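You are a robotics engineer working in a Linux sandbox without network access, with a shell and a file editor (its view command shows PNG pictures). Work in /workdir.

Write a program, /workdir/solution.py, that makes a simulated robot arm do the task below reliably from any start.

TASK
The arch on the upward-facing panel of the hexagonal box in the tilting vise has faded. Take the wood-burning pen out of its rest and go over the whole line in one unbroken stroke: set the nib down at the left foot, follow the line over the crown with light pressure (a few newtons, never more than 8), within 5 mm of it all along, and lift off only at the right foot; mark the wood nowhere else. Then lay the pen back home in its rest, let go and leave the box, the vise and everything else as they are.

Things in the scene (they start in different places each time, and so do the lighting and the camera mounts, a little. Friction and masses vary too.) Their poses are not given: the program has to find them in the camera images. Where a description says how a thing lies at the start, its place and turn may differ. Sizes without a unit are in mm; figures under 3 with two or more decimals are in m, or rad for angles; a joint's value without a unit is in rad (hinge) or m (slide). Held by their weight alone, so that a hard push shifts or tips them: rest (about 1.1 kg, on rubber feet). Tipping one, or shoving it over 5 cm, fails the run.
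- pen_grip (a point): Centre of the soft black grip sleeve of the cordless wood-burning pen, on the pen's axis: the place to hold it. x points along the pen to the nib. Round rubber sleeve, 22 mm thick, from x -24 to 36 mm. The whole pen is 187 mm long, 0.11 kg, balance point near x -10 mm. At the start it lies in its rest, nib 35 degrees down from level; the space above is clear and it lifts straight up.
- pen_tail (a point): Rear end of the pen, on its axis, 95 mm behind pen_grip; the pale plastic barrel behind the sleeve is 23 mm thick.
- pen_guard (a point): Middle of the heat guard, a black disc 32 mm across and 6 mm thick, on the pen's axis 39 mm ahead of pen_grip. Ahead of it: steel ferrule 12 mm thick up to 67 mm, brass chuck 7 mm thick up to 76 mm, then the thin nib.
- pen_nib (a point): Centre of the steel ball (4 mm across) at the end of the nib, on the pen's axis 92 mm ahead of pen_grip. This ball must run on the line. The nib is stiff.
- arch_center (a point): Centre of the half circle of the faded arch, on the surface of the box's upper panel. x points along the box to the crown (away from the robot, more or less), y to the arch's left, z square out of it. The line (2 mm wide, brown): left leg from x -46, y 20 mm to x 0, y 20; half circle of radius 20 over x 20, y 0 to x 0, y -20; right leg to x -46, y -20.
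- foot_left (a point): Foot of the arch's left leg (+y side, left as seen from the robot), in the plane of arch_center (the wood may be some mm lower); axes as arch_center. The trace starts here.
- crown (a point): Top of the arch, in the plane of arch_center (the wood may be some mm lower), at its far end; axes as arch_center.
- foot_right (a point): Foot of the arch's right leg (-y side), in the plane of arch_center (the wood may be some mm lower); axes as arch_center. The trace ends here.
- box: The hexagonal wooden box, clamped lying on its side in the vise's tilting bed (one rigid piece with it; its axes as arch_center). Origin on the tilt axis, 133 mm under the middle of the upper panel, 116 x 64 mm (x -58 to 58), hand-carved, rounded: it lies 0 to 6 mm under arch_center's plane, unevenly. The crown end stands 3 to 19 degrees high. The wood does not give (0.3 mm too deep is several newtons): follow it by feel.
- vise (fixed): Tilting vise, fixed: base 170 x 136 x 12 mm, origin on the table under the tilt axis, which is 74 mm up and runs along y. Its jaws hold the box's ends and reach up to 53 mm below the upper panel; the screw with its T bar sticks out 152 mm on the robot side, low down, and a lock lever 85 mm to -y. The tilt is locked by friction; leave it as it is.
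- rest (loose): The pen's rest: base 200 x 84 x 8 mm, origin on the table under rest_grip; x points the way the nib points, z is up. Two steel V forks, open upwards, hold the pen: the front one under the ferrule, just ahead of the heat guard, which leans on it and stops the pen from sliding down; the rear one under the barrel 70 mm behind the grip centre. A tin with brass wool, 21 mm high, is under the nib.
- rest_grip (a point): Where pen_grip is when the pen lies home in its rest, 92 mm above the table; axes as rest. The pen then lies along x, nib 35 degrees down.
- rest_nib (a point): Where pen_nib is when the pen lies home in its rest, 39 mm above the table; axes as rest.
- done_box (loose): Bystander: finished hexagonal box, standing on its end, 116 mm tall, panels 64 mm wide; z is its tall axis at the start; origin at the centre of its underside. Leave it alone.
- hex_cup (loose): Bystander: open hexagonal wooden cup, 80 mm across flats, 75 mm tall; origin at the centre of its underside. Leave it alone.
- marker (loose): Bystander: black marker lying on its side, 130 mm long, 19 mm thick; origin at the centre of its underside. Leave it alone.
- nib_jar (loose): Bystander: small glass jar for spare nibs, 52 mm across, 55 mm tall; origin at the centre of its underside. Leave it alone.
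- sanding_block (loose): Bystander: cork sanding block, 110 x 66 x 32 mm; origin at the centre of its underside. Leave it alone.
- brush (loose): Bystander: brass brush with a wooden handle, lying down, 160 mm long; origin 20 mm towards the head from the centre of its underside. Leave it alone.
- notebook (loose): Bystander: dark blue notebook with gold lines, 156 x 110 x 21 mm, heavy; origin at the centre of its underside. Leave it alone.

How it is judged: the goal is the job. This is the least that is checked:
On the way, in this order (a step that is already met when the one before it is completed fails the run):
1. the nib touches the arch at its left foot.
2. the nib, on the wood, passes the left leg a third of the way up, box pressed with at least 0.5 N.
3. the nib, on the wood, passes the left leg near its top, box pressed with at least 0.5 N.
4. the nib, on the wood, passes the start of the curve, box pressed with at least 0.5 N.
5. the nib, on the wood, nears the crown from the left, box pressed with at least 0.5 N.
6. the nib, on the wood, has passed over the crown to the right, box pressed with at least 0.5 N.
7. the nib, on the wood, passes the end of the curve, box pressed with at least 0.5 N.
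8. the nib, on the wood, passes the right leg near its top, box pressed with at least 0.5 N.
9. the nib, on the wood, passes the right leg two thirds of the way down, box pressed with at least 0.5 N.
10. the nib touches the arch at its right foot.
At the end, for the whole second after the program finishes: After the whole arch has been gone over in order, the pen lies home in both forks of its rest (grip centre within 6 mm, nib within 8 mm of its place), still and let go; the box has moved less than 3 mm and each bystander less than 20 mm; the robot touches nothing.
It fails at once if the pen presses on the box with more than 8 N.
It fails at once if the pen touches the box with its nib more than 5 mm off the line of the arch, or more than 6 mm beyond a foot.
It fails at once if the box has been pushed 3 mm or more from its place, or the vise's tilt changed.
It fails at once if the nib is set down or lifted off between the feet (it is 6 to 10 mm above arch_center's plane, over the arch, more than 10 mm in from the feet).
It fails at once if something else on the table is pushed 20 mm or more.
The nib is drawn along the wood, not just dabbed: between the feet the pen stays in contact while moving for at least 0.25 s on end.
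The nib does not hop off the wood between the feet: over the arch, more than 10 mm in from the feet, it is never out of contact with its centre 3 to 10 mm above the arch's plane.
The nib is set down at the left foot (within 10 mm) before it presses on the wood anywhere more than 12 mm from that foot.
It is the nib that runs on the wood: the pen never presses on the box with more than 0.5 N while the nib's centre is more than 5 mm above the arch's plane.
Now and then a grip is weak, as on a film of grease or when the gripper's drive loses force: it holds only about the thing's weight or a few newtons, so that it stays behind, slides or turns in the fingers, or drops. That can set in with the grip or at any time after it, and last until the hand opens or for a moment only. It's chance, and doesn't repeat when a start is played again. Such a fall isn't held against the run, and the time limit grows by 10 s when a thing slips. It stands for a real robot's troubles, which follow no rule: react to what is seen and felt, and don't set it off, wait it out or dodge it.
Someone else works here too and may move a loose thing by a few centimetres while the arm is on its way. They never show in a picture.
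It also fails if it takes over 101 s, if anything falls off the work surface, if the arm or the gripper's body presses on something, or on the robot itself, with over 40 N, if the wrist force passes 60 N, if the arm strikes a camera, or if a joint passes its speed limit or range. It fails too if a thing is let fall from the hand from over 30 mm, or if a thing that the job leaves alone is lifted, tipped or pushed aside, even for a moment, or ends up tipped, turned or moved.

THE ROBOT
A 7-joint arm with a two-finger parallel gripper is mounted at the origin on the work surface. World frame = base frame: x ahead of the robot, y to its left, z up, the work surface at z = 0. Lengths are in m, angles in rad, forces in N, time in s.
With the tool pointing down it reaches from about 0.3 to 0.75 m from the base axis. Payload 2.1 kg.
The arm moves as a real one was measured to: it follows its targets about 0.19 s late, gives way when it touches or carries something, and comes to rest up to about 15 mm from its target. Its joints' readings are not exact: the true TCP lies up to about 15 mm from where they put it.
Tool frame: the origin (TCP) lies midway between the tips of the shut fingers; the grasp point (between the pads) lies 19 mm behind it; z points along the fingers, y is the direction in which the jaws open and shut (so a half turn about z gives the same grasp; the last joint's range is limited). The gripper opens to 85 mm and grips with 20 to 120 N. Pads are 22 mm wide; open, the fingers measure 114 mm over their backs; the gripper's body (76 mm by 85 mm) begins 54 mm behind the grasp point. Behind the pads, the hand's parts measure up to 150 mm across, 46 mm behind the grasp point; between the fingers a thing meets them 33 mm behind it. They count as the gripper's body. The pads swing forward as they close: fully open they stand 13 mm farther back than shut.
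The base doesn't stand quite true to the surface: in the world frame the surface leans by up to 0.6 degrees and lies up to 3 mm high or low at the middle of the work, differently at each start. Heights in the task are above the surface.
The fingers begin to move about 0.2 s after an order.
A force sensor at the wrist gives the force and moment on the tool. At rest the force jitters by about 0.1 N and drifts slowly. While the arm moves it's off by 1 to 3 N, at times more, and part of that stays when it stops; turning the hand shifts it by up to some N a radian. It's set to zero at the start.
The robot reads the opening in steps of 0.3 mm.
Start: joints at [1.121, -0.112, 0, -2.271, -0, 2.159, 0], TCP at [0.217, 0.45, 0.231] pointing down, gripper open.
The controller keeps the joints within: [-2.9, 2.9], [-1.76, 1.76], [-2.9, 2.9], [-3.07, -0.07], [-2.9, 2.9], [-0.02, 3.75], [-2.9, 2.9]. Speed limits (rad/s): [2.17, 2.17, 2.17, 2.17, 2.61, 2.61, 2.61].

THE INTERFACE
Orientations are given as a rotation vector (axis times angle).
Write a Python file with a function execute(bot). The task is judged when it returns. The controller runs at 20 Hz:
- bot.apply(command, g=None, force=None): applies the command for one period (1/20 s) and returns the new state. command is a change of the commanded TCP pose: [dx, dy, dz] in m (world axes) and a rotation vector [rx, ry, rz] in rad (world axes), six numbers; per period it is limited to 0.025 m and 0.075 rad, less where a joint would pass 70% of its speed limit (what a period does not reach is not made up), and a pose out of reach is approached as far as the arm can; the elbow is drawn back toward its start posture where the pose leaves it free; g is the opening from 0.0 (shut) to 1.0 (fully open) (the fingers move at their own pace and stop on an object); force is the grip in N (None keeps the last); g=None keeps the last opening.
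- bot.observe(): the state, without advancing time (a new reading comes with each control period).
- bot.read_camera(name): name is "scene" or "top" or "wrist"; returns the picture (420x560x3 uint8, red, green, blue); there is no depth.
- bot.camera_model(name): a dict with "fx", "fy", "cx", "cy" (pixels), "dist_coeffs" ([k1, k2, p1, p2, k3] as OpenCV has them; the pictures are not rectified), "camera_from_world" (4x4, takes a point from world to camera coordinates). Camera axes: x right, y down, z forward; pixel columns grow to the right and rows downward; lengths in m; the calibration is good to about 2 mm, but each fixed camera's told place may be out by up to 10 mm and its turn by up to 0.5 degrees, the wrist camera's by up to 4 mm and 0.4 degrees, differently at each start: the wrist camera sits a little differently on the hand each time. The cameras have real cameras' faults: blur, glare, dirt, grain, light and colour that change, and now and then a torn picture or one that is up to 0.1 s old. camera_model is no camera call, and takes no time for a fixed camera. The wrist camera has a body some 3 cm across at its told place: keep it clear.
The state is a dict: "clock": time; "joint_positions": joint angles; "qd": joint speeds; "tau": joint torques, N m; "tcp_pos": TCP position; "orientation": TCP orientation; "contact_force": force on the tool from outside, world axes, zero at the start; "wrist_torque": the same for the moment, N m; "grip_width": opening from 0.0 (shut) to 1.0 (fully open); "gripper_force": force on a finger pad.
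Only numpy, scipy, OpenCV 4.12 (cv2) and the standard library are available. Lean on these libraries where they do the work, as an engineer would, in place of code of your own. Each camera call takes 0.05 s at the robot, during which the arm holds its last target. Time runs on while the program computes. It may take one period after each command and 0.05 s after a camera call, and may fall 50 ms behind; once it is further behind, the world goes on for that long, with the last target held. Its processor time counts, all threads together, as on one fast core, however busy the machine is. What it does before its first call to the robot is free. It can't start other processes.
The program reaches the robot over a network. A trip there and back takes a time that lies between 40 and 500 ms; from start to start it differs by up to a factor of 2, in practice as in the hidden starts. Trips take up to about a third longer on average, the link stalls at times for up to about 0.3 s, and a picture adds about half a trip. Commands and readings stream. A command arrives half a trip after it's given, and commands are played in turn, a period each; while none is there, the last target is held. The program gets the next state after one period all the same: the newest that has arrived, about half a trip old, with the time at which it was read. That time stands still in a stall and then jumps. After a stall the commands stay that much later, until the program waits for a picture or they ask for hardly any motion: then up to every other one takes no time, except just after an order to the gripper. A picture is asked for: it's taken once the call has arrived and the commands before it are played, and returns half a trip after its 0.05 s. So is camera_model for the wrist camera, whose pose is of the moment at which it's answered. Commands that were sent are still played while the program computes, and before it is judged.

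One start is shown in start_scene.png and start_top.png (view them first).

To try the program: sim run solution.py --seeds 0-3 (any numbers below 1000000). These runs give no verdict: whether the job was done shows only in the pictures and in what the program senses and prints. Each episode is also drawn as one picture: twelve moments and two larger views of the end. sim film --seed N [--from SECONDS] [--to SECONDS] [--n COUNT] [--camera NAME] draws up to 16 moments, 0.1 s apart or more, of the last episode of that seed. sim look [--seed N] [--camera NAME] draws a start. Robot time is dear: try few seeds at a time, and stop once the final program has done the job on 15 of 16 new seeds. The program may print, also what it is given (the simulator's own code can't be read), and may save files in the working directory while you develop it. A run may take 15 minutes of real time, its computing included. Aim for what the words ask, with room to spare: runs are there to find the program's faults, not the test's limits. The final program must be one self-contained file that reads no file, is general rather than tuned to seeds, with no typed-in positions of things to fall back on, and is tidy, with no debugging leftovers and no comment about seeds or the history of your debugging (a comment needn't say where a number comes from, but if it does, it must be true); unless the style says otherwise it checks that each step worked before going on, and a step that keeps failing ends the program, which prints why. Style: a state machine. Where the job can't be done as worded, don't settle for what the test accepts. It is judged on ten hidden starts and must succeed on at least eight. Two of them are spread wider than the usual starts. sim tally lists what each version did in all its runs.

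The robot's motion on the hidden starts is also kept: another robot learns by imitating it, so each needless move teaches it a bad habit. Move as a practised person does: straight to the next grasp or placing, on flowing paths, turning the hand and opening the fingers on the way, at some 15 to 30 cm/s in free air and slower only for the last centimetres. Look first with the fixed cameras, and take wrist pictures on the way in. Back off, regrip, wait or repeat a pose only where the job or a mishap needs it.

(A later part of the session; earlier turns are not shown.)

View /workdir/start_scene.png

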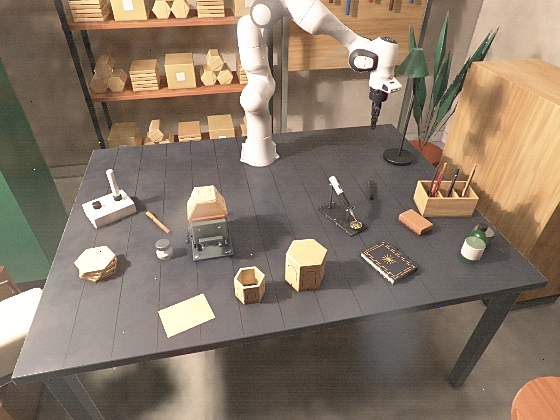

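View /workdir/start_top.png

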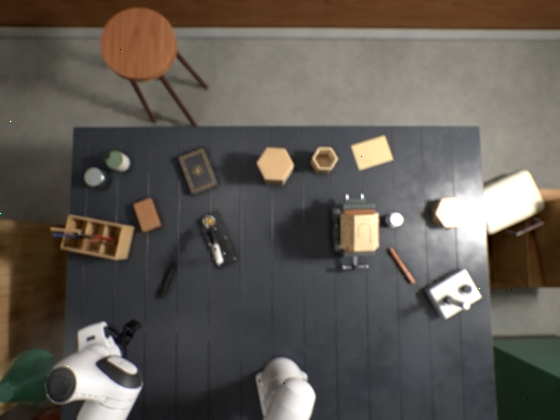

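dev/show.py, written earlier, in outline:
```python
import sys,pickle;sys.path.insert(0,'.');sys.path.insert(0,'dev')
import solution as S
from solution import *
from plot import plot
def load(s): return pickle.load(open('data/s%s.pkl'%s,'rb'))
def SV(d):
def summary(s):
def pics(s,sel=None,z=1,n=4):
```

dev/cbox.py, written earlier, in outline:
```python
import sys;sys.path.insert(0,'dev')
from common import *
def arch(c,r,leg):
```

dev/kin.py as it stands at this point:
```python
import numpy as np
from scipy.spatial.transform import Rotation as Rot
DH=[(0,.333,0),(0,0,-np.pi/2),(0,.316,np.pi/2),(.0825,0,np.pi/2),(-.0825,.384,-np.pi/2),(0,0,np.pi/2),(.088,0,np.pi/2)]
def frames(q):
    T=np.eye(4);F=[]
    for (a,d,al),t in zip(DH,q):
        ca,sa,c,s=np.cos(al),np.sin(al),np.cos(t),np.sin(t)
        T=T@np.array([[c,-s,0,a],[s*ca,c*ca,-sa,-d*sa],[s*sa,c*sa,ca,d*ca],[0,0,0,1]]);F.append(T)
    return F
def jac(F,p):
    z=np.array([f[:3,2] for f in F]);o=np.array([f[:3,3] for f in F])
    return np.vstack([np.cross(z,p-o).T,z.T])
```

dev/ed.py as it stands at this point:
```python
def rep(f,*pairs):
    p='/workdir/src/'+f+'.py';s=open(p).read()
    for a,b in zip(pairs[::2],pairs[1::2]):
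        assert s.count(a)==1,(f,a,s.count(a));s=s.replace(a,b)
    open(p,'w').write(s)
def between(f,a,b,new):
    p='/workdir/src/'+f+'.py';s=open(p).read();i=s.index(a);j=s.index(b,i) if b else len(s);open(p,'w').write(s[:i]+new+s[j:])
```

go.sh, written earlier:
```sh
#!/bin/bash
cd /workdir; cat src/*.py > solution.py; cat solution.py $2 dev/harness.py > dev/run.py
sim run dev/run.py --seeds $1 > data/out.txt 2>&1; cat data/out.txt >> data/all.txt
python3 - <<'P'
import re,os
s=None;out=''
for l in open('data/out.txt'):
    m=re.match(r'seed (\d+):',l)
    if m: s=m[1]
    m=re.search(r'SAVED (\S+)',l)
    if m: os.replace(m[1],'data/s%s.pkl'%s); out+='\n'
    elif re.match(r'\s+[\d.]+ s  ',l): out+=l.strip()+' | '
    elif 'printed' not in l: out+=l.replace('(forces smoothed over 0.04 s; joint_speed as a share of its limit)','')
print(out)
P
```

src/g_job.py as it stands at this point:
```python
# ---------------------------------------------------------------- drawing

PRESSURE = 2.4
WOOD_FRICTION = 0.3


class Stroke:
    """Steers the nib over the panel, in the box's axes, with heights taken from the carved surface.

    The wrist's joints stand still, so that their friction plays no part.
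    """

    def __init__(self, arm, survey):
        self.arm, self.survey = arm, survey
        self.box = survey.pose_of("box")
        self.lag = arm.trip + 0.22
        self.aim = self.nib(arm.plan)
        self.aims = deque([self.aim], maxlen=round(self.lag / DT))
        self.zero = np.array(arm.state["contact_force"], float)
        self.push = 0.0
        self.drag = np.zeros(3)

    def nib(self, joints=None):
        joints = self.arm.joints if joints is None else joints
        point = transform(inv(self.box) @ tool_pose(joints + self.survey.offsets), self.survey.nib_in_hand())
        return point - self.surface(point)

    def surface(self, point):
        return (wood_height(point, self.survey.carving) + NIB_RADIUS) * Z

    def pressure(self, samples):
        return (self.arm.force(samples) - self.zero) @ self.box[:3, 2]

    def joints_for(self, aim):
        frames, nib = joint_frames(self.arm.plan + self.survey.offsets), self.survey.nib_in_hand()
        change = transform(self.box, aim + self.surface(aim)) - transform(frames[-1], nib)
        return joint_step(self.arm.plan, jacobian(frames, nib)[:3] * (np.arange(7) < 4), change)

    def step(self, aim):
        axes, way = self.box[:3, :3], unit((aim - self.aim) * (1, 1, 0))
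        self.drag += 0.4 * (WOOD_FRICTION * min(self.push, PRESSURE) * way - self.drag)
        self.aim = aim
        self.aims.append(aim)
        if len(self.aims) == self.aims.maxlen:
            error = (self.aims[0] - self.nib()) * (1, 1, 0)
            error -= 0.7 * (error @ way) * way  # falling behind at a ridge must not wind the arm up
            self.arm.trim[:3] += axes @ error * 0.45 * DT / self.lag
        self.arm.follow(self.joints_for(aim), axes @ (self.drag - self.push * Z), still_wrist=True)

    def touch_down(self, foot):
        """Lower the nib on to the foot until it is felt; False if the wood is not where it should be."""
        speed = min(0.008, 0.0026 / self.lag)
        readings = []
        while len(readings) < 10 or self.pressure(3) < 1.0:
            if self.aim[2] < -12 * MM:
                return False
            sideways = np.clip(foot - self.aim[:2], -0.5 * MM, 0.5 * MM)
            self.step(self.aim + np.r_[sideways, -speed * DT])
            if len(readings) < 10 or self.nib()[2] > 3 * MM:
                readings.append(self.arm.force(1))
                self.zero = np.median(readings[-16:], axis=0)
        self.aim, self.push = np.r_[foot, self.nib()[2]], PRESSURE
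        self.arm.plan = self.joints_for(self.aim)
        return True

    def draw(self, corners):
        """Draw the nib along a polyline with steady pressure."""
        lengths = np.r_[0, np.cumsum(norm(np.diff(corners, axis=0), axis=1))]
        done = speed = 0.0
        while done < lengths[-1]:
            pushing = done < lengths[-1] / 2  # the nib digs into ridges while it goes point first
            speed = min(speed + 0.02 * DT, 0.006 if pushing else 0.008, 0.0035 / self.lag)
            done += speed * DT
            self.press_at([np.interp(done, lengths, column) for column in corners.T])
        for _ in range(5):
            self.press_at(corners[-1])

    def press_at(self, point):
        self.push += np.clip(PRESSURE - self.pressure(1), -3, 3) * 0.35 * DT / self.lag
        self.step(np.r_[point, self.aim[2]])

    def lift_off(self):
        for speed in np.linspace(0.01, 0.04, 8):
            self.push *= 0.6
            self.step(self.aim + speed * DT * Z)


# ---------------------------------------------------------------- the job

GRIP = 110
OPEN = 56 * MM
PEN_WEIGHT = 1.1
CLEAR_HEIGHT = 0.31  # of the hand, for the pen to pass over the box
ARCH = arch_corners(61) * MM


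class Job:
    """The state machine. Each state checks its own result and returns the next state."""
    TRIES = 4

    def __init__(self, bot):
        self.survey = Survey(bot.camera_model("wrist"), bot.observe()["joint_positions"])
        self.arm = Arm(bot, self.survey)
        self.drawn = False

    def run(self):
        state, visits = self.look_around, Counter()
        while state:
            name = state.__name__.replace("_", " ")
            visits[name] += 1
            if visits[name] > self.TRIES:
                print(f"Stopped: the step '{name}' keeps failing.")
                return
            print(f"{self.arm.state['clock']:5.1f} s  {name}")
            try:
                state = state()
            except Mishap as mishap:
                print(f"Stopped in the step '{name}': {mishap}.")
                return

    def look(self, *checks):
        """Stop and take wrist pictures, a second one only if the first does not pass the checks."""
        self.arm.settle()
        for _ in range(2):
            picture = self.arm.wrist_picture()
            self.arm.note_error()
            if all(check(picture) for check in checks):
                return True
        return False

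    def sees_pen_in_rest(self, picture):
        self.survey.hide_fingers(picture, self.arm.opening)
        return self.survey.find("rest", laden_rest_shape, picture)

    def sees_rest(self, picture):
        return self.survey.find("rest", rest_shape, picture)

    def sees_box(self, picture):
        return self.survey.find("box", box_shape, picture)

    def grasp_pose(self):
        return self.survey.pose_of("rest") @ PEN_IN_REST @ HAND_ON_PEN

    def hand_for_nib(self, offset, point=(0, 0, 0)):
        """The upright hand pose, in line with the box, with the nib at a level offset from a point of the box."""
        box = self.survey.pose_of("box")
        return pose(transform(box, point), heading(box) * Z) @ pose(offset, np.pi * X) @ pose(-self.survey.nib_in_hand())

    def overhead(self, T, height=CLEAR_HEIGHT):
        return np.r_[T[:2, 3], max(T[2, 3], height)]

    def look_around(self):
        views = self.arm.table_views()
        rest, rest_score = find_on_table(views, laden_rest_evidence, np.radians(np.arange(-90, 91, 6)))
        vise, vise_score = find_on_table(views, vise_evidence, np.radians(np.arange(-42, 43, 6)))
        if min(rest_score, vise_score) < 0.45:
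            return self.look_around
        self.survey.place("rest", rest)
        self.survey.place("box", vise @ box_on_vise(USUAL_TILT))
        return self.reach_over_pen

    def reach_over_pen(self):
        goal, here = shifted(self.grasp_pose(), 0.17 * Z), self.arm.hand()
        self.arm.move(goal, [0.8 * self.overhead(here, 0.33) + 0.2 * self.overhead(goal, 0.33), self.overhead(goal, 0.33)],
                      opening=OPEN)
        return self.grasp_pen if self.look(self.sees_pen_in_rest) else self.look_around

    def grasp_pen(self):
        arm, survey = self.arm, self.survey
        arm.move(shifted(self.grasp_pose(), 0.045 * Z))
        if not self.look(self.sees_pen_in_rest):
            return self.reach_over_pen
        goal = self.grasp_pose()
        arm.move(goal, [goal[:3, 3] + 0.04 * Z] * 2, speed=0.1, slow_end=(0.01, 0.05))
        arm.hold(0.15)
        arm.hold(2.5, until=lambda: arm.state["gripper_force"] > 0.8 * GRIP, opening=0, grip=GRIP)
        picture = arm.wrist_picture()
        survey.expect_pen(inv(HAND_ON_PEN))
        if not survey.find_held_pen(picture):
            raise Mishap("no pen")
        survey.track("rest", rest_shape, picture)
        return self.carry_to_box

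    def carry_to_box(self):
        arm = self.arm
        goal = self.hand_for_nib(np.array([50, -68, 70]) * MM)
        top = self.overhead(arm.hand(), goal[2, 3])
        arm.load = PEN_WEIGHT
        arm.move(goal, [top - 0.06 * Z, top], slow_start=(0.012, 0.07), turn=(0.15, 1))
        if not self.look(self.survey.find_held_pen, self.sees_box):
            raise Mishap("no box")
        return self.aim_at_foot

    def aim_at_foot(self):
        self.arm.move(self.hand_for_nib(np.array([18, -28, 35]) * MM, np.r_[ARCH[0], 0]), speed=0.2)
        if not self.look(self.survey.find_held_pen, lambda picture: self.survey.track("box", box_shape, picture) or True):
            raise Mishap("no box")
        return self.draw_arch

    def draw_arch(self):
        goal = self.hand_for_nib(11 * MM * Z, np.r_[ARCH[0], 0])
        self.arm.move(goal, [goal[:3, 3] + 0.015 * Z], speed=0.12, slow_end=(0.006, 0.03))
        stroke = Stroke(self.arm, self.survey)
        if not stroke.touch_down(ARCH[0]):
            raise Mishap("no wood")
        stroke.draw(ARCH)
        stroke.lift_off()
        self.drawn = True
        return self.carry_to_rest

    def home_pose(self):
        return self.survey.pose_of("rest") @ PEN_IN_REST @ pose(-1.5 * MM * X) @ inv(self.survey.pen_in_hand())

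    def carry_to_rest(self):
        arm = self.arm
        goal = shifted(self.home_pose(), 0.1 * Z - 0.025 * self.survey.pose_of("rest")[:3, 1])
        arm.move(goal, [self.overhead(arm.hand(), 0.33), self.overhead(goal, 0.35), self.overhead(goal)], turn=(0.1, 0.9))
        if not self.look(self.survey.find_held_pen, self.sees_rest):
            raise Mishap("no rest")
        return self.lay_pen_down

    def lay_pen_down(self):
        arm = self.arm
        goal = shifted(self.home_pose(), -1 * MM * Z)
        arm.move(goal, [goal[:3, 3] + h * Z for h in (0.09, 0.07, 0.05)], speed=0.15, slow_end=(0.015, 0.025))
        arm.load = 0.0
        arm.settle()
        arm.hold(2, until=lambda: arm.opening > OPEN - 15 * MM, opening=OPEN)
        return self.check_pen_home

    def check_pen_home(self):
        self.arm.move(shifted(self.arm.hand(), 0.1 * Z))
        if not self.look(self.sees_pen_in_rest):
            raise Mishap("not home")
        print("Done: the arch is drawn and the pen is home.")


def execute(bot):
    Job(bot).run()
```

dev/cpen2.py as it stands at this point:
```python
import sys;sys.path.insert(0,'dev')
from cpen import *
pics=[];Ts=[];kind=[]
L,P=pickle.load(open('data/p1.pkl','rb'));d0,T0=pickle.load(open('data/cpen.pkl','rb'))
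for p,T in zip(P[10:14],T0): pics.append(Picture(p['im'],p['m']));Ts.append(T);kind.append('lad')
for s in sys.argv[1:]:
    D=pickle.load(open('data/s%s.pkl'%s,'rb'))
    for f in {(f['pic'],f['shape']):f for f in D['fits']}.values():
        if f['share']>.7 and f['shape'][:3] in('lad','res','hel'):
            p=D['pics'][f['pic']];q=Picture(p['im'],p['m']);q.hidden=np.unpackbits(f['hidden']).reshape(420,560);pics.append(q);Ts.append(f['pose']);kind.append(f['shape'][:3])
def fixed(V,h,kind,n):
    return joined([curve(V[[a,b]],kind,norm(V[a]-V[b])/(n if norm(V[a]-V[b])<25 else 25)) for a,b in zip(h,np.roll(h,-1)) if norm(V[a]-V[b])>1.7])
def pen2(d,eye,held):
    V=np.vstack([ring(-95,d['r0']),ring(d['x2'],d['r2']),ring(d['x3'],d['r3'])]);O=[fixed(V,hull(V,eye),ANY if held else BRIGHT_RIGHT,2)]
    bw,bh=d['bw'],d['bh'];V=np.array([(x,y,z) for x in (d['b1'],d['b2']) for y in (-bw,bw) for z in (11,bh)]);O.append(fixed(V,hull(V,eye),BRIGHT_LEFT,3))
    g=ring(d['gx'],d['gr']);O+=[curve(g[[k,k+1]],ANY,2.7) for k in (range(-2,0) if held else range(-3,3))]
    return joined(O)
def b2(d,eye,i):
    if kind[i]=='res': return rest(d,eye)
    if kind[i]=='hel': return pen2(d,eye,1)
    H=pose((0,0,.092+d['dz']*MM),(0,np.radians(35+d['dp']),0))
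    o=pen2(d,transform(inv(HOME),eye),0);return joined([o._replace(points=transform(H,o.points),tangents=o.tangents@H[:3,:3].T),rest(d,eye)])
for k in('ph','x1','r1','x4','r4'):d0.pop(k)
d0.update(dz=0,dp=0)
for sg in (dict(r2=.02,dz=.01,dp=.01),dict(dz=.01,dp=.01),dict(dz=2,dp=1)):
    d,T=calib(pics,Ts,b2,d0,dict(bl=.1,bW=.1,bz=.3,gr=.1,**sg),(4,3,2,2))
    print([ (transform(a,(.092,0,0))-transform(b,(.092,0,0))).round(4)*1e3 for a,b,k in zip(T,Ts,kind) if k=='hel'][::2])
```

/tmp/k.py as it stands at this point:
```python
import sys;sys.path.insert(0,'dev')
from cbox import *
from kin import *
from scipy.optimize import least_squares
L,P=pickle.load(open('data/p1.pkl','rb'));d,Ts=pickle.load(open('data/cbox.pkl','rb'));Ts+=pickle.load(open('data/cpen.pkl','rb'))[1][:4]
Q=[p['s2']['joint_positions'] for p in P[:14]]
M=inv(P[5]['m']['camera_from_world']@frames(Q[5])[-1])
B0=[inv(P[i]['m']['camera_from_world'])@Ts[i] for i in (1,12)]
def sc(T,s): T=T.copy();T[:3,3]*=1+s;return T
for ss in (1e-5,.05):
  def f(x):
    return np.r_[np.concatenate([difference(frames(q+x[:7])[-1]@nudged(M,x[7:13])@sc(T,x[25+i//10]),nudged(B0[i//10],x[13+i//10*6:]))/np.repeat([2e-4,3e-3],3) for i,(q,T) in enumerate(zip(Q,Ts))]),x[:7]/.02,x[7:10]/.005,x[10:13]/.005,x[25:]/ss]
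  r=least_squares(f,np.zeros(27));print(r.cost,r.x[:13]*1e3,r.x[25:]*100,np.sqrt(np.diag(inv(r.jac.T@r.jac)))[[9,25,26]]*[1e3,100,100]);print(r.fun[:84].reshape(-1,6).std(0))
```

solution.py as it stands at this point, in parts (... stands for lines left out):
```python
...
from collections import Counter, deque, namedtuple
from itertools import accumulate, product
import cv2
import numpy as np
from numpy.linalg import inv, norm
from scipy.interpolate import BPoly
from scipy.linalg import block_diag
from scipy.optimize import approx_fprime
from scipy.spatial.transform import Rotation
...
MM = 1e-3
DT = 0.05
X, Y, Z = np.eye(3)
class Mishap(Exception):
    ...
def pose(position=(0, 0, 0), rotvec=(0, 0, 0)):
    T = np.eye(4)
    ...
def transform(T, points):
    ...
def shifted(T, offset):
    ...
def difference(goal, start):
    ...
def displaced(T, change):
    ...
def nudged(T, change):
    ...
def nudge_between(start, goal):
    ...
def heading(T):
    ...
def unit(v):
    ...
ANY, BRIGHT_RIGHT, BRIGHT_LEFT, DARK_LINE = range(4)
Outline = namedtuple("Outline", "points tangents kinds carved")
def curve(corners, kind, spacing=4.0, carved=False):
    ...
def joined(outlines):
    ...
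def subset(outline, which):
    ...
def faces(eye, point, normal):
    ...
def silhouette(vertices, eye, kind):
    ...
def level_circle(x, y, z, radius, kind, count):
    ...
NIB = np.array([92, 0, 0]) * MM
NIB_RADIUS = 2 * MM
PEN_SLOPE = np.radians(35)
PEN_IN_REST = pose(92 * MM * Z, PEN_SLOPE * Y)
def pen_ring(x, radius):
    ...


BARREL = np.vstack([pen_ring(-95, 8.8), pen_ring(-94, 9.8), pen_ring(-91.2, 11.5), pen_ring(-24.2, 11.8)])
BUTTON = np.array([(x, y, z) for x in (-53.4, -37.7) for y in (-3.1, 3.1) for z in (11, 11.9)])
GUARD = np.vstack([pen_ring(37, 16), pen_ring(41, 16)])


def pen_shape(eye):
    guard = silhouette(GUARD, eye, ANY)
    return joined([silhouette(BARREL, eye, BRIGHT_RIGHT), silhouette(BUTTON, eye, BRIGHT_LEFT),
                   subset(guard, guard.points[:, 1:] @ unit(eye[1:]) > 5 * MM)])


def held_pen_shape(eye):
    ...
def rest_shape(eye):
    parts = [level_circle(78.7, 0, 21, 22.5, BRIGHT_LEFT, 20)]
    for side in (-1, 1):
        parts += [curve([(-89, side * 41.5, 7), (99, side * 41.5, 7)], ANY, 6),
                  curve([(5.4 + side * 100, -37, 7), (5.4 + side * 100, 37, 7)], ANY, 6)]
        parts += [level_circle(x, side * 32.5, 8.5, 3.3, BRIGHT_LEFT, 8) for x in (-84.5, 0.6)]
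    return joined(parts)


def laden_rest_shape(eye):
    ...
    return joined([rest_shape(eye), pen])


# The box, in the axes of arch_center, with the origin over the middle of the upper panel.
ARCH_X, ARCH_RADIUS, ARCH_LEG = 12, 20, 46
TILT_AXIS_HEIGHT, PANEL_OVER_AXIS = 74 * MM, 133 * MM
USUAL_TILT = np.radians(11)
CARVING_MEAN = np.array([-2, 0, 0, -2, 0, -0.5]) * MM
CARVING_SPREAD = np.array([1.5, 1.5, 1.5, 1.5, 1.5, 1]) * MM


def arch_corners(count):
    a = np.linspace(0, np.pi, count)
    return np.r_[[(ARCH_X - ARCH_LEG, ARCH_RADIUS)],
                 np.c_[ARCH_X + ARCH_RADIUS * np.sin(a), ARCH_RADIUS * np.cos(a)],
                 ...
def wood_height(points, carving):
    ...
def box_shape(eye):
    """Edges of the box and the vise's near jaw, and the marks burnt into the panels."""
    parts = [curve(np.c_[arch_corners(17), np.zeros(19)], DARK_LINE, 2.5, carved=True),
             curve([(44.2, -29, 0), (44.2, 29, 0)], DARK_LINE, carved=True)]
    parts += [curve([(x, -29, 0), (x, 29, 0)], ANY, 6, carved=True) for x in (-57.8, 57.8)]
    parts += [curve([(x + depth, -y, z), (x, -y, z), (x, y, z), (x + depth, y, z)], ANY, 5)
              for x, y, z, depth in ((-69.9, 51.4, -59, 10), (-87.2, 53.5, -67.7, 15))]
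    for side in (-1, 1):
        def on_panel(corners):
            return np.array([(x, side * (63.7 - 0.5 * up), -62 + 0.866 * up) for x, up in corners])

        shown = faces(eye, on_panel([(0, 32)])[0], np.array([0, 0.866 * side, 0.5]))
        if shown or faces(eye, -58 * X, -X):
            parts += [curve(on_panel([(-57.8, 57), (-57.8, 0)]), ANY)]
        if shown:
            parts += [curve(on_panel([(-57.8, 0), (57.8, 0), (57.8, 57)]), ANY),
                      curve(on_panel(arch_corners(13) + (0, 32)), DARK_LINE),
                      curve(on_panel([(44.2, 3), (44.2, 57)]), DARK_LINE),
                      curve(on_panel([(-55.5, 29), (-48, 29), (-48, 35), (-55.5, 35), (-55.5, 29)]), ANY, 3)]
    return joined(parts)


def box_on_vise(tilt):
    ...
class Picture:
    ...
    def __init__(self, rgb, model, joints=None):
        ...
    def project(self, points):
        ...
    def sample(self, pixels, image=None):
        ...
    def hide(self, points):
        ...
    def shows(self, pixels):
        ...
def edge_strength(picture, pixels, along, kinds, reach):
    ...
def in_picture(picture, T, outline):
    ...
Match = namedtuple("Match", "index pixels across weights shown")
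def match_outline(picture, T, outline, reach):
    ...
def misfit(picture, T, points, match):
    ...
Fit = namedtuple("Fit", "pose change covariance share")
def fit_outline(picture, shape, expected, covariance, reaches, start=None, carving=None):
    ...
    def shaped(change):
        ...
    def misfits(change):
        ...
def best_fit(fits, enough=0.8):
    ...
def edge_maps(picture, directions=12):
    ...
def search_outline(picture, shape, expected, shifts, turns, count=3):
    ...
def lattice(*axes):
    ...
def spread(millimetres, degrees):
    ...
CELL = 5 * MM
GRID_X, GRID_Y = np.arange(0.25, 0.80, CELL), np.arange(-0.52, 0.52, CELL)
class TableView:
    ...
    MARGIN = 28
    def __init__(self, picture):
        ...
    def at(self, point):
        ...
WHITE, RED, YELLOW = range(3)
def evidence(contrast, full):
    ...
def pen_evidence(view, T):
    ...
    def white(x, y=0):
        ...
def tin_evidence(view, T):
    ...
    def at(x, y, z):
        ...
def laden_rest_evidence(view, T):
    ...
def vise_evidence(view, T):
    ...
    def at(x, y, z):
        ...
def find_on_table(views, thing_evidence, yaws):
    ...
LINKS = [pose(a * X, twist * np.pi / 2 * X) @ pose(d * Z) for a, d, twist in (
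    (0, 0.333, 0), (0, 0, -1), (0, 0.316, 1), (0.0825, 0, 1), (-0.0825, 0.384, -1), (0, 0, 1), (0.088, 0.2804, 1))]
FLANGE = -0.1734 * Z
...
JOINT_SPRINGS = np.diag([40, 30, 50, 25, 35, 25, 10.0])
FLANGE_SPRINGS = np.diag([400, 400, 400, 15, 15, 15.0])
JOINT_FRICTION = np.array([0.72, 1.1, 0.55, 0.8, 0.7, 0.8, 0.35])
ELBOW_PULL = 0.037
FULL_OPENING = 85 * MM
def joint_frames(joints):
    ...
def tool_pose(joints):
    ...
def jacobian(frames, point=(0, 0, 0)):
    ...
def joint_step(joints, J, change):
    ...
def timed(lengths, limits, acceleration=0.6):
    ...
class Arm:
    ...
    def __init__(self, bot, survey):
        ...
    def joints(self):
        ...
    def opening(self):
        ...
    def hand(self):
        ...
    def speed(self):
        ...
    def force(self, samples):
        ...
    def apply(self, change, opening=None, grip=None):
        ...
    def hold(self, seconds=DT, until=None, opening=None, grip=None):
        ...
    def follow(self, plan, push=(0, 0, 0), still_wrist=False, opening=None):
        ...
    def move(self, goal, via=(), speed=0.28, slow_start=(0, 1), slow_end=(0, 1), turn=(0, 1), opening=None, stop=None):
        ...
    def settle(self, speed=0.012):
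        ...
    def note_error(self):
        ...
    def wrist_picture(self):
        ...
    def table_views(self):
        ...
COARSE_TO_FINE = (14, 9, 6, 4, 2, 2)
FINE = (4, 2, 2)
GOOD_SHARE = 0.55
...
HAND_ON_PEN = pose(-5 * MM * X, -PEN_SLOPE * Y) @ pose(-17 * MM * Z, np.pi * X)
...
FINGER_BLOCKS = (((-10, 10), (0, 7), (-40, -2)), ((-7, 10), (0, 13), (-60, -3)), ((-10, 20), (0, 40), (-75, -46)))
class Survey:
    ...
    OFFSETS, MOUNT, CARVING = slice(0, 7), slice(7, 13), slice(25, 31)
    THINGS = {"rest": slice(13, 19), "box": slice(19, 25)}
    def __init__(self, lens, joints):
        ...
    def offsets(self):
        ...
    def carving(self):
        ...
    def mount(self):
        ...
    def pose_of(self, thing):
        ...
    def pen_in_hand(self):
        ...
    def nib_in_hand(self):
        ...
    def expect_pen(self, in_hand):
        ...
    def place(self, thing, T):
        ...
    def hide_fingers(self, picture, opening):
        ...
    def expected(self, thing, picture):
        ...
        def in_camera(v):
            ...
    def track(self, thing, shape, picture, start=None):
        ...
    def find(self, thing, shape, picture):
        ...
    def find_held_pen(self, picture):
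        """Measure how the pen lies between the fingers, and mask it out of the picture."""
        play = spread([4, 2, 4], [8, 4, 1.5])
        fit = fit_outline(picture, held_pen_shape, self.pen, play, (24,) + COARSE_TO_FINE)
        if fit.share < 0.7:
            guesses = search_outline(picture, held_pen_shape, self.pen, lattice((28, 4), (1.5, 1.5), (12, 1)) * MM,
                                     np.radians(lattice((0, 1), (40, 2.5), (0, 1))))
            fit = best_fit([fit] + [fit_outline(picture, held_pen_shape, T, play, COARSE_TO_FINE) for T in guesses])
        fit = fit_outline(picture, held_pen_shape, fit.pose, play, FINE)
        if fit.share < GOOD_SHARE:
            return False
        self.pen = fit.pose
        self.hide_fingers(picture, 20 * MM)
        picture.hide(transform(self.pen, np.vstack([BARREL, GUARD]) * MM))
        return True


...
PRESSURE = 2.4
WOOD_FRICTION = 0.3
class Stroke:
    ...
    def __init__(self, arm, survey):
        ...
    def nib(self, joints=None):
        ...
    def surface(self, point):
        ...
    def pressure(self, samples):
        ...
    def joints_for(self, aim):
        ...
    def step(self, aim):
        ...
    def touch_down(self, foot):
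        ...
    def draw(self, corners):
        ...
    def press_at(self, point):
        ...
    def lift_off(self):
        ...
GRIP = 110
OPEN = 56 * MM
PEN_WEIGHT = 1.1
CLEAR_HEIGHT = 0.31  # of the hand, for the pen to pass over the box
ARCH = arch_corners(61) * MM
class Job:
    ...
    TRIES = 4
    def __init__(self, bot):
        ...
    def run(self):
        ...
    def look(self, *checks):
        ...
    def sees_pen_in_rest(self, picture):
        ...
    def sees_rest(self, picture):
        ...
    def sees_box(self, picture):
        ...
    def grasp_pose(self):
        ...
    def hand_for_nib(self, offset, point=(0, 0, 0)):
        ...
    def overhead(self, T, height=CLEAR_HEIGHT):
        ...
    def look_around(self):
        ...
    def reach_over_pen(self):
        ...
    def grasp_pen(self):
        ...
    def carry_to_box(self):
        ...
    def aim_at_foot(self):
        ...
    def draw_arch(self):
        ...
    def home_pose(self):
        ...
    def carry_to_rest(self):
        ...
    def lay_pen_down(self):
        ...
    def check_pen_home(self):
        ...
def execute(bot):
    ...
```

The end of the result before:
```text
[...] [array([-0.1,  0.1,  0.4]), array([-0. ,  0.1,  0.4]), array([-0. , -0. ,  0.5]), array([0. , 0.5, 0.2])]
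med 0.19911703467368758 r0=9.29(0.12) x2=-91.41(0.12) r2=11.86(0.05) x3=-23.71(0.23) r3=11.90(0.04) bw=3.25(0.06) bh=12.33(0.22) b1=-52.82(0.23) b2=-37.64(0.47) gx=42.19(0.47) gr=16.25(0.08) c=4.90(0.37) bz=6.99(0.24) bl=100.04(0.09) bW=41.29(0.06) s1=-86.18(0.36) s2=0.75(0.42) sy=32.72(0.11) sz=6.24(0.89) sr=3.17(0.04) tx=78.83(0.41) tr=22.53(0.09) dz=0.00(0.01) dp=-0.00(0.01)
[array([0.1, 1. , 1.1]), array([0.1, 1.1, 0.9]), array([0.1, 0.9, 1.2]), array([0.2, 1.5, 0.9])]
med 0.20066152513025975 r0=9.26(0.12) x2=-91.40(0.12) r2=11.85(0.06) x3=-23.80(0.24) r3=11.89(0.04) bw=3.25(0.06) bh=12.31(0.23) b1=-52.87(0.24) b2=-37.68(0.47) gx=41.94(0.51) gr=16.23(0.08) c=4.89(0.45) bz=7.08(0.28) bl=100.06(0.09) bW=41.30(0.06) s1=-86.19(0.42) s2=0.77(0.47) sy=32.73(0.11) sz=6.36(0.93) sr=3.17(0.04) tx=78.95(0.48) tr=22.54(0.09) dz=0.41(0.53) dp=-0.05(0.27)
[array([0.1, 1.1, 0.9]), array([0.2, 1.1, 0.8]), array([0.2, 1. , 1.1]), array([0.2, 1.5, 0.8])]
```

```bash
cd /workdir; cat > dev/edgeprobe.py <<'E'

def _draw(self):
    arm=self.arm
    for a,b in (((-46,0),(-66,0)),((0,22),(0,42)),((46,0),(66,0)),((0,-22),(0,-42))):
        a=np.array(a)*MM;b=np.array(b)*MM
        goal=self.hand_for_nib(9*MM*Z,np.r_[a,0]); arm.move(goal,[goal[:3,3]+0.03*Z],speed=0.1,slow_end=(0.006,0.03))
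        self.look(self.survey.find_held_pen)
        s=Stroke(arm,self.survey); s.touch_down(a); zs=[]
        for u in np.linspace(0,1,100):
            s.press_at(a+(b-a)*u); zs.append(s.nib()[2])
            if len(zs)>20 and zs[-1]<zs[-12]-1.8*MM: break
        s.lift_off(); arm.move(shifted(arm.hand(),0.035*Z))
    for o in ((50,-68,30),(90,-75,200),(110,-75,40),(10,-120,60)):
        arm.move(self.hand_for_nib(np.array(o)*MM)); arm.settle(.003); self.look(self.survey.find_held_pen,self.sees_box)
    return self.carry_to_rest
Job.draw_arch=_draw
E
sed -i 's/self.aim\[2\] < -12 \* MM/self.aim[2] < -18 * MM/' src/g_job.py; dev/go.sh 4-5 dev/edgeprobe.py; python3 -c "
import sys;sys.path.insert(0,'dev')
from show import *
for s in (4,5):
    summary(s);D=load(s);st=D['stroke'];i=np.array([x['i'] for x in st]);n=np.array([x['nib'] for x in st])*1e3;F=np.array([x['F'] for x in st])
    c=[f for f in D['fits'] if f['shape'][:3]=='hel' and f['pic']==7][0]['carving'];n[:,2]+=wood_height(n*MM,c)*1e3
    for k,seg in enumerate(np.split(np.arange(len(i)),np.flatnonzero(np.diff(i)>1)+1)):
        seg=seg[np.argmax(F[seg,2]>1.2):];print(k,' '.join('%.1f:%.1f(%.0f)'%(n[j,k%2],n[j,2],F[j,2]) for j in np.r_[seg[:-24:5],seg[-24::2]]))
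"
```

```text
seed 4: ran (60.44 s, 1.06 s of it while the program computed)
  peaks : {'wrist_N': 5.62, 'joint_speed': 0.38}
0.1 s  look around | 0.5 s  reach over pen | 4.8 s  grasp pen | 8.1 s  carry to box | 10.7 s  aim at foot | 12.3 s   draw | 52.6 s  carry to rest | 54.9 s  lay pen down | 57.3 s  check pen home |     Done: the arch is drawn and the pen is home.

seed 5: ran (62.09 s, 0.68 s of it while the program computed)
  peaks : {'wrist_N': 2.85, 'joint_speed': 0.41}
0.1 s  look around | 0.5 s  reach over pen | 3.6 s  grasp pen | 6.9 s  carry to box | 10.9 s  aim at foot | 12.5 s   draw | 52.8 s  carry to rest | 56.9 s  lay pen down | 59.2 s  check pen home |     Done: the arch is drawn and the pen is home.

seed 4 drawn, picture: /workdir/pics/film_21_4.png
seed 5 drawn, picture: /workdir/pics/film_21_5.png
2 run

seed 4 trip 0.12 T 58.6 cal [  0.2   3.8   6.7   1.3  34.2 -11.6  -0.3  -0.2   0.9   0.8  -1.5   2.    0.6] carv [-1.7  1.5 -0.2 -3.5  2.1  0.3] tilt 15
    2lad:0.94(1.7) 3lad:0.80(1.6) 4hel:0.95(0.0) 4res:0.88(0.5) 5hel:0.93(0.0) 5box:0.99(4.7) 6hel:0.94(0.0) 6box:0.92(1.0) 7hel:0.90(0.0) 8hel:0.97(0.0) 9hel:0.95(0.0) 10hel:0.93(0.0) 11hel:0.72(0.9) 11box:0.97(0.7) 12hel:0.85(0.3) 12box:0.96(0.7) 13hel:0.94(0.0) 13box:0.89(0.6) 14hel:0.95(0.0) 14box:0.92(0.5) 15hel:0.90(0.0) 15res:0.93(0.4) 16lad:0.92(0.1)
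    nib [76.7  1.5 41.3] [76.8  1.2 41.1] [77.   1.1 41.1] [77.7  0.7 40.8] [77.   1.3 41.1] [77.1  1.2 41. ] [77.1  1.1 41. ] [65.6  6.5 43.9] [77.   1.2 41.1] [76.7  1.3 41.3] [76.8  1.3 41. ] [76.9  1.2 41.1]
    cross -20.0..25.0  F mid -0.8..2.9 max 2.9 first [-45.7   0.5  -4. ] last [ -0.6 -32.   -3.4] z -8.5..10.5
0 -45.7:-8.1(2) -45.4:-8.3(2) -45.4:-8.4(2) -48.0:-8.5(2) -50.8:-8.8(1) -52.0:-9.0(2) -52.8:-9.2(2) -53.7:-9.4(2) -54.6:-9.6(2) -55.5:-9.8(2) -56.4:-10.0(2) -57.0:-10.1(2) -57.5:-10.2(3) -57.8:-10.3(2) -58.1:-10.3(2) -58.4:-10.3(2) -58.7:-10.4(2) -59.0:-10.4(3) -59.4:-10.4(3) -60.8:-11.0(0) -62.7:-12.5(-0) -63.9:-13.7(-0) -64.5:-14.1(0) -64.8:-14.3(0) -64.9:-14.1(-0)
1 19.1:-5.7(2) 19.0:-5.8(2) 20.2:-5.6(0) 21.8:-5.8(1) 21.9:-6.0(2) 22.0:-6.1(2) 22.9:-6.1(2) 24.3:-6.1(3) 25.9:-6.1(2) 27.4:-6.1(3) 28.9:-6.1(3) 29.1:-6.1(3) 29.6:-6.1(3) 30.1:-6.1(2) 30.6:-6.1(3) 31.2:-6.2(2) 32.0:-6.3(1) 32.7:-6.8(0) 33.4:-8.0(-0) 33.3:-9.2(0) 33.4:-10.2(-0) 33.4:-10.6(-1) 33.7:-10.1(-0)
2 44.3:-6.3(1) 45.6:-6.7(2) 46.0:-6.5(1) 46.1:-6.5(1) 47.2:-6.7(2) 48.0:-6.9(2) 49.2:-7.0(2) 50.4:-7.2(2) 51.5:-7.3(2) 52.7:-7.4(2) 53.9:-7.5(2) 54.2:-7.5(3) 54.6:-7.5(2) 55.1:-7.6(2) 55.5:-7.6(2) 56.1:-7.8(2) 56.7:-8.0(1) 57.4:-8.6(1) 57.9:-9.4(0) 58.2:-10.3(0) 58.4:-10.8(0) 58.7:-11.0(0) 58.8:-11.2(0)
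3 -21.9:-4.9(1) -21.2:-5.1(2) -21.5:-5.3(3) -26.5:-5.5(2) -28.5:-5.4(1) -29.3:-5.5(1) -29.7:-5.6(2) -30.2:-5.7(2) -30.4:-5.7(2) -30.8:-5.8(2) -31.1:-5.9(2) -31.4:-5.9(2) -31.8:-6.0(2) -32.7:-6.4(1) -34.1:-7.3(-0) -35.3:-8.5(-1) -35.7:-9.0(-0) -36.0:-9.3(-0) -35.9:-8.7(-0)
seed 5 trip 0.11 T 60.4 cal [ -0.4   6.3   0.6   4.3  32.8 -11.   -5.5  -0.2   0.5  -0.4  -0.6  -1.1  -1. ] carv [-1.5  1.5 -0.1 -3.6  1.6 -0.1] tilt 18
    2lad:0.94(0.9) 3lad:0.79(2.7) 4hel:0.88(0.0) 4res:0.96(1.0) 5hel:0.77(0.2) 5box:0.94(0.1) 6hel:0.95(0.2) 6box:0.80(0.9) 7hel:0.93(0.1) 8hel:0.93(0.0) 9hel:0.95(0.0) 10hel:0.94(0.0) 11hel:0.97(0.0) 11box:0.94(0.5) 12hel:0.91(0.0) 12box:0.88(1.0) 13hel:0.97(0.0) 13box:0.87(0.4) 14hel:0.96(0.0) 14box:0.92(0.5) 15hel:0.87(0.0) 15res:0.80(0.5) 16lad:0.92(0.2)
    nib [78.1  0.6 41.2] [67.  5. 43.] [78.4  0.3 40.9] [79.1  0.  40.5] [78.6  0.4 40.8] [78.4  0.5 40.9] [78.5  0.3 40.9] [78.2  0.5 41. ] [78.3  0.4 40.9] [78.1  0.5 41.1] [78.2  0.5 41. ] [78.4  0.5 41. ]
    cross -20.0..25.0  F mid -0.8..2.8 max 3.7 first [-45.9   0.6  -4.7] last [ -0.  -32.6  -3.6] z -8.1..10.5
0 -45.9:-9.0(1) -45.0:-9.0(3) -45.1:-9.1(3) -46.9:-9.2(1) -50.4:-9.7(1) -51.7:-9.9(1) -52.7:-10.2(1) -53.5:-10.4(2) -54.3:-10.5(2) -55.0:-10.7(2) -55.7:-10.7(2) -56.4:-10.8(2) -56.6:-10.8(2) -56.9:-10.9(3) -57.2:-10.9(2) -57.5:-10.9(2) -57.8:-10.9(2) -58.2:-10.9(3) -59.7:-11.6(-0) -62.2:-13.0(-0) -63.7:-13.8(-0) -64.4:-14.2(-0) -64.6:-14.3(-0) -64.8:-14.4(-0)
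1 23.1:-6.2(2) 23.1:-6.3(2) 23.8:-6.4(2) 27.3:-6.2(1) 28.8:-6.3(1) 29.4:-6.3(2) 30.2:-6.4(2) 31.1:-6.4(1) 32.9:-6.5(0) 33.6:-6.6(-0) 33.9:-6.6(-0) 34.1:-6.6(-0) 34.4:-6.6(0) 34.8:-6.8(-0) 35.2:-7.2(0) 35.5:-7.6(0) 36.0:-8.2(0) 36.3:-8.8(-0) 36.6:-9.2(-0) 36.9:-9.5(0) 35.9:-8.7(-0)
2 42.9:-6.0(1) 42.8:-6.2(2) 42.8:-6.2(2) 42.8:-6.2(2) 42.9:-6.1(1) 43.4:-6.1(1) 44.2:-6.2(2) 46.4:-6.6(2) 47.8:-6.8(2) 49.4:-7.0(2) 50.9:-7.2(2) 52.6:-7.4(2) 53.8:-7.5(2) 54.5:-7.6(3) 55.0:-7.6(3) 55.7:-7.7(2) 56.3:-7.8(2) 57.0:-8.0(2) 57.9:-8.5(0) 58.5:-9.4(0) 58.7:-10.4(0) 59.1:-11.0(1) 59.4:-11.3(0) 59.7:-11.2(0)
3 -21.2:-5.3(2) -21.9:-5.4(3) -22.7:-5.4(1) -24.4:-5.6(2) -25.2:-5.5(2) -26.4:-5.7(2) -27.7:-5.9(2) -28.5:-6.0(2) -29.4:-6.1(2) -30.3:-6.3(2) -30.7:-6.3(2) -31.0:-6.4(2) -31.4:-6.4(2) -31.8:-6.5(2) -32.3:-6.6(2) -33.1:-6.8(1) -33.9:-7.6(0) -34.3:-9.1(0) -34.2:-10.7(-0) -34.3:-11.3(-0) -34.2:-10.7(-0)
```

```bash
cd /workdir; cp data/s4.pkl data/se4.pkl; cp data/s5.pkl data/se5.pkl; cat > dev/cbox2.py <<'E'
import sys;sys.path.insert(0,'dev')
from cbox import *
from kin import *
from scipy.optimize import least_squares
L,P=pickle.load(open('data/p1.pkl','rb'));d0,Ts=pickle.load(open('data/cbox.pkl','rb'))
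pics=[Picture(p['im'],p['m']) for p in P[:10]];Q=[p['s2']['joint_positions'] for p in P[:10]];G=[0]*10
RS={0:[(p['s2']['joint_positions'],T) for p,T in zip(P[10:14],pickle.load(open('data/cpen.pkl','rb'))[1])]}
for s in ('e4','e5',2,3):
    D=pickle.load(open('data/s%s.pkl'%s,'rb'))
    for f in {(f['pic'],f['shape']):f for f in D['fits']}.values():
        if f['shape'][:3]=='box':
            p=D['pics'][f['pic']];q=Picture(p['im'],p['m']);q.hidden=np.unpackbits(f['hidden']).reshape(420,560);pics.append(q);Ts.append(f['pose']@pose(-.006*Z));G.append(s);Q.append(p['s']['joint_positions'])
d,Ts=calib(pics,Ts,build,d0,dict(h=.01,lift=1),(4,3,2,2,2))
M=inv(P[5]['m']['camera_from_world']@frames(Q[5])[-1])
def sc(T,s): T=T.copy();T[:3,3]*=1+s;return T
for g in (0,'e4','e5'):
  I=[i for i in range(len(G)) if G[i]==g];B0=frames(Q[I[0]])[-1]@M@Ts[I[0]]
  def f(x): return np.r_[np.concatenate([difference(frames(Q[i]+x[:7])[-1]@nudged(M,x[7:13])@sc(Ts[i],x[19]),nudged(B0,x[13:]))/np.repeat([2e-4,3e-3],3) for i in I]),(x[:7]-[0,0,0,0,.03,0,0])/.01,x[7:10]/.003,x[10:13]/.005,x[19]/.05]
  r=least_squares(f,np.zeros(20));print(g,r.cost,r.x[:13]*1e3,r.x[19]*100,np.sqrt(inv(r.jac.T@r.jac)[19,19])*100)
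E
python3 dev/cbox2.py; python3 dev/cpen2.py 1 2 3 e4 | grep med
```

```text
med 0.13328222185372768 n1=-55.97(0.11) n2=-48.29(0.10) nw=3.05(0.10) jy=51.73(0.13) ky=53.90(0.15) h=56.00(0.01) w=64.20(0.09) a=11.91(0.09) lift=0.15(0.34) s=44.54(0.08) l=58.23(0.09) sa=11.77(0.10) sr=20.09(0.07) st=32.10(0.09) jx=-70.53(0.12) jz=-52.99(0.38) kx=-87.87(0.16) kz=-61.02(0.41) c0=5.10(0.39) c1=1.61(0.15) c2=0.72(0.14) c3=-4.12(0.39) c4=2.51(0.18) c5=-0.52(0.27)
0 14.149404691816972 [-0.   -1.46  3.16 -0.88 34.3  -7.25 -1.11  2.42 -1.41  1.22  1.31  4.25  0.61] 0.6384944999720636 0.26385529861360235
e4 18.45400729226845 [ 0.   11.54  6.69  2.04 31.24 -9.29  1.08 -1.02  3.33  0.36  2.21  5.17  2.09] -0.36168939458181926 0.10786529128461854
e5 23.174570992641968 [ 0.    3.96 10.21  3.2  31.64 -7.21 -6.41 -1.74  0.75  0.91  1.06  1.2  -0.92] -0.08358696140164615 0.12162691508527243
med 0.19752924144269535 r0=9.33(0.09) x2=-91.75(0.09) r2=11.56(0.02) x3=-24.51(0.17) r3=11.80(0.03) bw=3.15(0.05) bh=12.18(0.15) b1=-53.89(0.15) b2=-38.39(0.36) gx=42.02(0.43) gr=16.20(0.07) c=6.33(0.30) bz=6.72(0.24) bl=99.97(0.09) bW=41.14(0.05) s1=-84.67(0.27) s2=1.92(0.36) sy=32.59(0.09) sz=5.33(0.76) sr=3.14(0.04) tx=79.61(0.37) tr=22.46(0.08) dz=0.00(0.01) dp=0.00(0.01)
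med 0.18504589051008 r0=9.46(0.09) x2=-91.51(0.10) r2=11.88(0.05) x3=-23.84(0.20) r3=11.96(0.04) bw=3.16(0.05) bh=12.46(0.17) b1=-52.89(0.20) b2=-37.86(0.38) gx=42.28(0.43) gr=16.19(0.07) c=4.77(0.34) bz=7.10(0.24) bl=100.04(0.09) bW=41.35(0.06) s1=-86.26(0.33) s2=0.69(0.38) sy=32.76(0.10) sz=6.12(0.78) sr=3.15(0.04) tx=78.75(0.38) tr=22.54(0.08) dz=0.00(0.01) dp=-0.00(0.01)
med 0.18407712876797006 r0=9.45(0.09) x2=-91.51(0.10) r2=11.87(0.05) x3=-23.91(0.21) r3=11.95(0.04) bw=3.16(0.05) bh=12.45(0.17) b1=-52.93(0.21) b2=-37.90(0.39) gx=42.09(0.47) gr=16.17(0.07) c=4.80(0.39) bz=7.17(0.28) bl=100.05(0.09) bW=41.35(0.06) s1=-86.24(0.37) s2=0.73(0.41) sy=32.77(0.10) sz=6.18(0.81) sr=3.15(0.04) tx=78.88(0.43) tr=22.55(0.08) dz=0.27(0.49) dp=-0.08(0.24)
```

```bash
cd /workdir; python3 - <<'E'
import sys;sys.path.insert(0,'dev')
from ed import *
between('b1_shapes','BARREL =','def pen_shape','''BARREL = np.vstack([pen_ring(-95, 9.45), pen_ring(-91.5, 11.9), pen_ring(-23.9, 11.95)])
BUTTON = np.array(list(product((-52.9, -37.9), (-3.15, 3.15), (11, 12.45))))
GUARD = np.vstack([pen_ring(37, 16), pen_ring(42, 16.2)])


''')
rep('b1_shapes','(-89, side * 41.5, 7), (99, side * 41.5, 7)','(-89, side * 41.4, 7), (99, side * 41.4, 7)','(5.4 + side * 100, -37, 7), (5.4 + side * 100, 37, 7)','(4.8 + side * 100, -37, 7), (4.8 + side * 100, 37, 7)',
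'side * 32.5, 8.5, 3.3, BRIGHT_LEFT, 8) for x in (-84.5, 0.6)','side * 32.7, 7, 3.15, BRIGHT_LEFT, 8) for x in (-86.3, 0.4)',
'((-69.9, 51.4, -59, 10), (-87.2, 53.5, -67.7, 15))','((-70.5, 51.7, -59, 10), (-87.9, 53.9, -67, 15))','np.array([-2, 0, 0, -2, 0, -0.5])','np.array([-1, 1.5, 0.5, -4, 2.3, -0.5])','np.array([1.5, 1.5, 1.5, 1.5, 1.5, 1])','np.array([1, 1.5, 1, 1.5, 1.5, 1])')
p='src/b1_shapes.py';s=open(p).read()
for a,b in (('57.8','58.2'),('44.2','44.5'),('63.7','64.2'),('-55.5','-56'),('(-48, ','(-48.3, ')): s=s.replace(a,b)
open(p,'w').write(s)
between('f_survey','        play = spread','        self.pen = fit.pose','''        def fitted(T, reaches=COARSE_TO_FINE):
            return fit_outline(picture, held_pen_shape, T, spread([4, 1.5, 4], [8, 4, 0.7]), reaches)

        def attempts():
            yield fitted(self.pen, COARSE_TO_FINE[2:])
            for shifts, turns in ((((6, 3), (4, 1), (7, 1)), ((0, 1), (4, 2), (0, 1))),
                                  (((28, 4), (1.5, 1.5), (12, 1)), ((0, 1), (30, 2.5), (0, 1)))):
                for T in search_outline(picture, held_pen_shape, self.pen, lattice(*shifts) * MM,
                                        np.radians(lattice(*turns))):
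                    yield fitted(T, COARSE_TO_FINE[1:])

        fit = fitted(best_fit(attempts(), enough=0.85).pose, FINE)
        if fit.share < 0.65:
            return False
''')
E
cat src/*.py > solution.py
cat > dev/replay.py <<'E'
import sys,time;sys.path.insert(0,'dev')
from show import *
def replay(s,upto=99,mod=None,verbose=True):
    D=load(s);W=[i for i,p in enumerate(D['pics']) if p['n']=='wrist'];old=SV(D['pics'][W[0]]['sv'])
    sv=Survey(old.lens,D['pics'][0]['s']['joint_positions']);sv.told_mount=old.told_mount
    for k in old.places: sv.place(k,old.places[k])
    f0=S.fit_outline;last=[];out=[];snap={}
    def f(*a,**k): r=f0(*a,**k);last.append(r);return r
    S.fit_outline=f
    for i in W:
        if i>upto: break
        p=D['pics'][i];P=Picture(mod(p['im']) if mod else p['im'],p['m'],p['s']['joint_positions'])
        for sh in dict.fromkeys(f['shape'][:3] for f in D['fits'] if f['pic']==i):
            t=time.process_time()
            if sh=='lad': sv.hide_fingers(P,.056);ok=sv.find('rest',laden_rest_shape,P);sv.expect_pen(inv(HAND_ON_PEN))
            if sh=='hel': ok=sv.find_held_pen(P)
            if sh=='res': ok=sv.find('rest',rest_shape,P)
            if sh=='box': ok=sv.find('box',box_shape,P)
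            out.append('%d%s%s:%.2f(%.1f,%dms)'%(i,sh,'' if ok else '!!',last[-1].share,norm(last[-1].change[:3])*1e3,(time.process_time()-t)*1e3)+(str(transform(sv.told_mount@sv.pen,NIB)*1e3) if sh=='hel' else ''))
    S.fit_outline=f0
    if verbose: print(s,' '.join(out))
    return D,sv
if __name__=='__main__':
  for s in ('e4','e5',3,2):
    replay(s);D,sv=replay(s,6,verbose=False);st=D['stroke']
    n=np.array([transform(inv(sv.pose_of('box'))@tool_pose(D['log'][x['i']]['joint_positions']+sv.offsets),sv.nib_in_hand()) for x in st]);n[:,2]-=wood_height(n,sv.carving)+NIB_RADIUS
    c=np.array([x['F'][2]>.6 for x in st]);print('  shift',(n-[x['nib'] for x in st]).mean(0)*1e3,'contact z',np.percentile(n[c,2],[10,50,90])*1e3,sv.values[[15,21]]*1e3)
E
OMP_NUM_THREADS=1 python3 dev/replay.py
```

```text
e4 2lad:0.95(0.2,309ms) 3lad:0.88(2.0,37ms) 4hel:0.95(0.1,18ms)[78.4  1.2 42. ] 4res:1.00(0.4,30ms) 5hel:0.94(0.0,18ms)[78.5  1.  41.9] 5box:0.98(3.7,167ms) 6hel:0.93(0.0,17ms)[78.8  0.9 41.7] 6box:0.89(0.6,31ms) 7hel:0.91(0.0,17ms)[78.8  0.9 41.8] 8hel:0.97(0.0,17ms)[78.8  1.  41.7] 9hel:0.95(0.0,17ms)[78.7  1.  41.9] 10hel:0.95(0.0,18ms)[78.9  1.  41.7] 11hel:0.97(0.0,17ms)[78.6  1.  41.9] 11box:0.97(0.6,38ms) 12hel:0.87(0.0,18ms)[78.9  0.8 41.7] 12box:0.97(0.4,39ms) 13hel:0.96(0.0,17ms)[78.5  1.1 42. ] 13box:0.90(0.5,39ms) 14hel:0.95(0.0,18ms)[78.5  1.2 41.9] 14box:0.93(0.6,35ms) 15hel:0.92(0.0,17ms)[78.6  1.  42. ] 15res:0.95(0.4,31ms) 16lad:0.93(0.3,37ms)
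  shift [ 0.6 -0.1  0.7] contact z [-4.3 -2.8 -2.5] [-1.5  2.1]
e5 2lad:0.96(1.2,224ms) 3lad:0.88(2.9,33ms) 4hel:0.91(0.0,14ms)[80.   0.5 41.8] 4res:1.00(0.3,24ms) 5hel:0.98(0.0,15ms)[80.4  0.1 41.4] 5box:0.95(1.5,205ms) 6hel:0.97(0.0,15ms)[80.6  0.1 41.2] 6box:0.86(0.4,27ms) 7hel:0.95(0.0,15ms)[80.6  0.  41.3] 8hel:0.98(0.0,15ms)[80.6  0.1 41.2] 9hel:0.99(0.0,16ms)[80.6  0.2 41.3] 10hel:0.95(0.0,15ms)[80.6  0.1 41.2] 11hel:0.98(0.0,15ms)[80.2  0.2 41.5] 11box:0.96(0.3,32ms) 12hel:0.90(0.0,14ms)[80.4  0.1 41.4] 12box:0.90(1.2,33ms) 13hel:0.99(0.0,15ms)[80.3  0.3 41.4] 13box:0.88(0.3,34ms) 14hel:0.96(0.0,12ms)[80.1  0.2 41.6] 14box:0.93(0.1,30ms) 15hel:0.86(0.0,15ms)[80.1  0.3 41.7] 15res:0.93(0.3,25ms) 16lad:0.93(0.4,30ms)
  shift [1.3 0.4 1. ] contact z [-3.9 -2.7 -2.3] [-0.2 -0.7]
3 2lad:0.93(0.4,223ms) 3lad:0.89(2.6,27ms) 4hel:0.95(0.0,14ms)[80.5  1.  42.8] 4res:1.00(0.5,23ms) 5hel:0.96(0.2,14ms)[80.9  1.  42.1] 5box:0.93(0.2,155ms) 6hel:0.96(0.0,19ms)[81.1  0.8 42.3] 6box:0.90(0.9,34ms) 7hel:0.99(0.0,20ms)[80.6  1.1 42.8] 7res:0.94(0.3,28ms) 8lad:0.90(0.6,40ms)
  shift [1.  0.2 1. ] contact z [-3.7 -3.1 -2.7] [-2.2 -0.1]
2 2lad:0.95(5.1,261ms) 3lad:0.90(4.5,39ms) 4hel:0.96(0.0,16ms)[80.2  0.5 42.3] 4res:0.98(0.7,25ms) 5hel:0.94(0.8,11ms)[83.9  0.6 37.7] 5box:0.99(7.5,137ms) 6hel:0.92(0.0,15ms)[84.4  0.4 37.2] 6box:0.93(0.7,31ms)
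  shift [1.2 0.3 1.5] contact z [-4.9 -4.8 12.8] [-5.   4.6]
```

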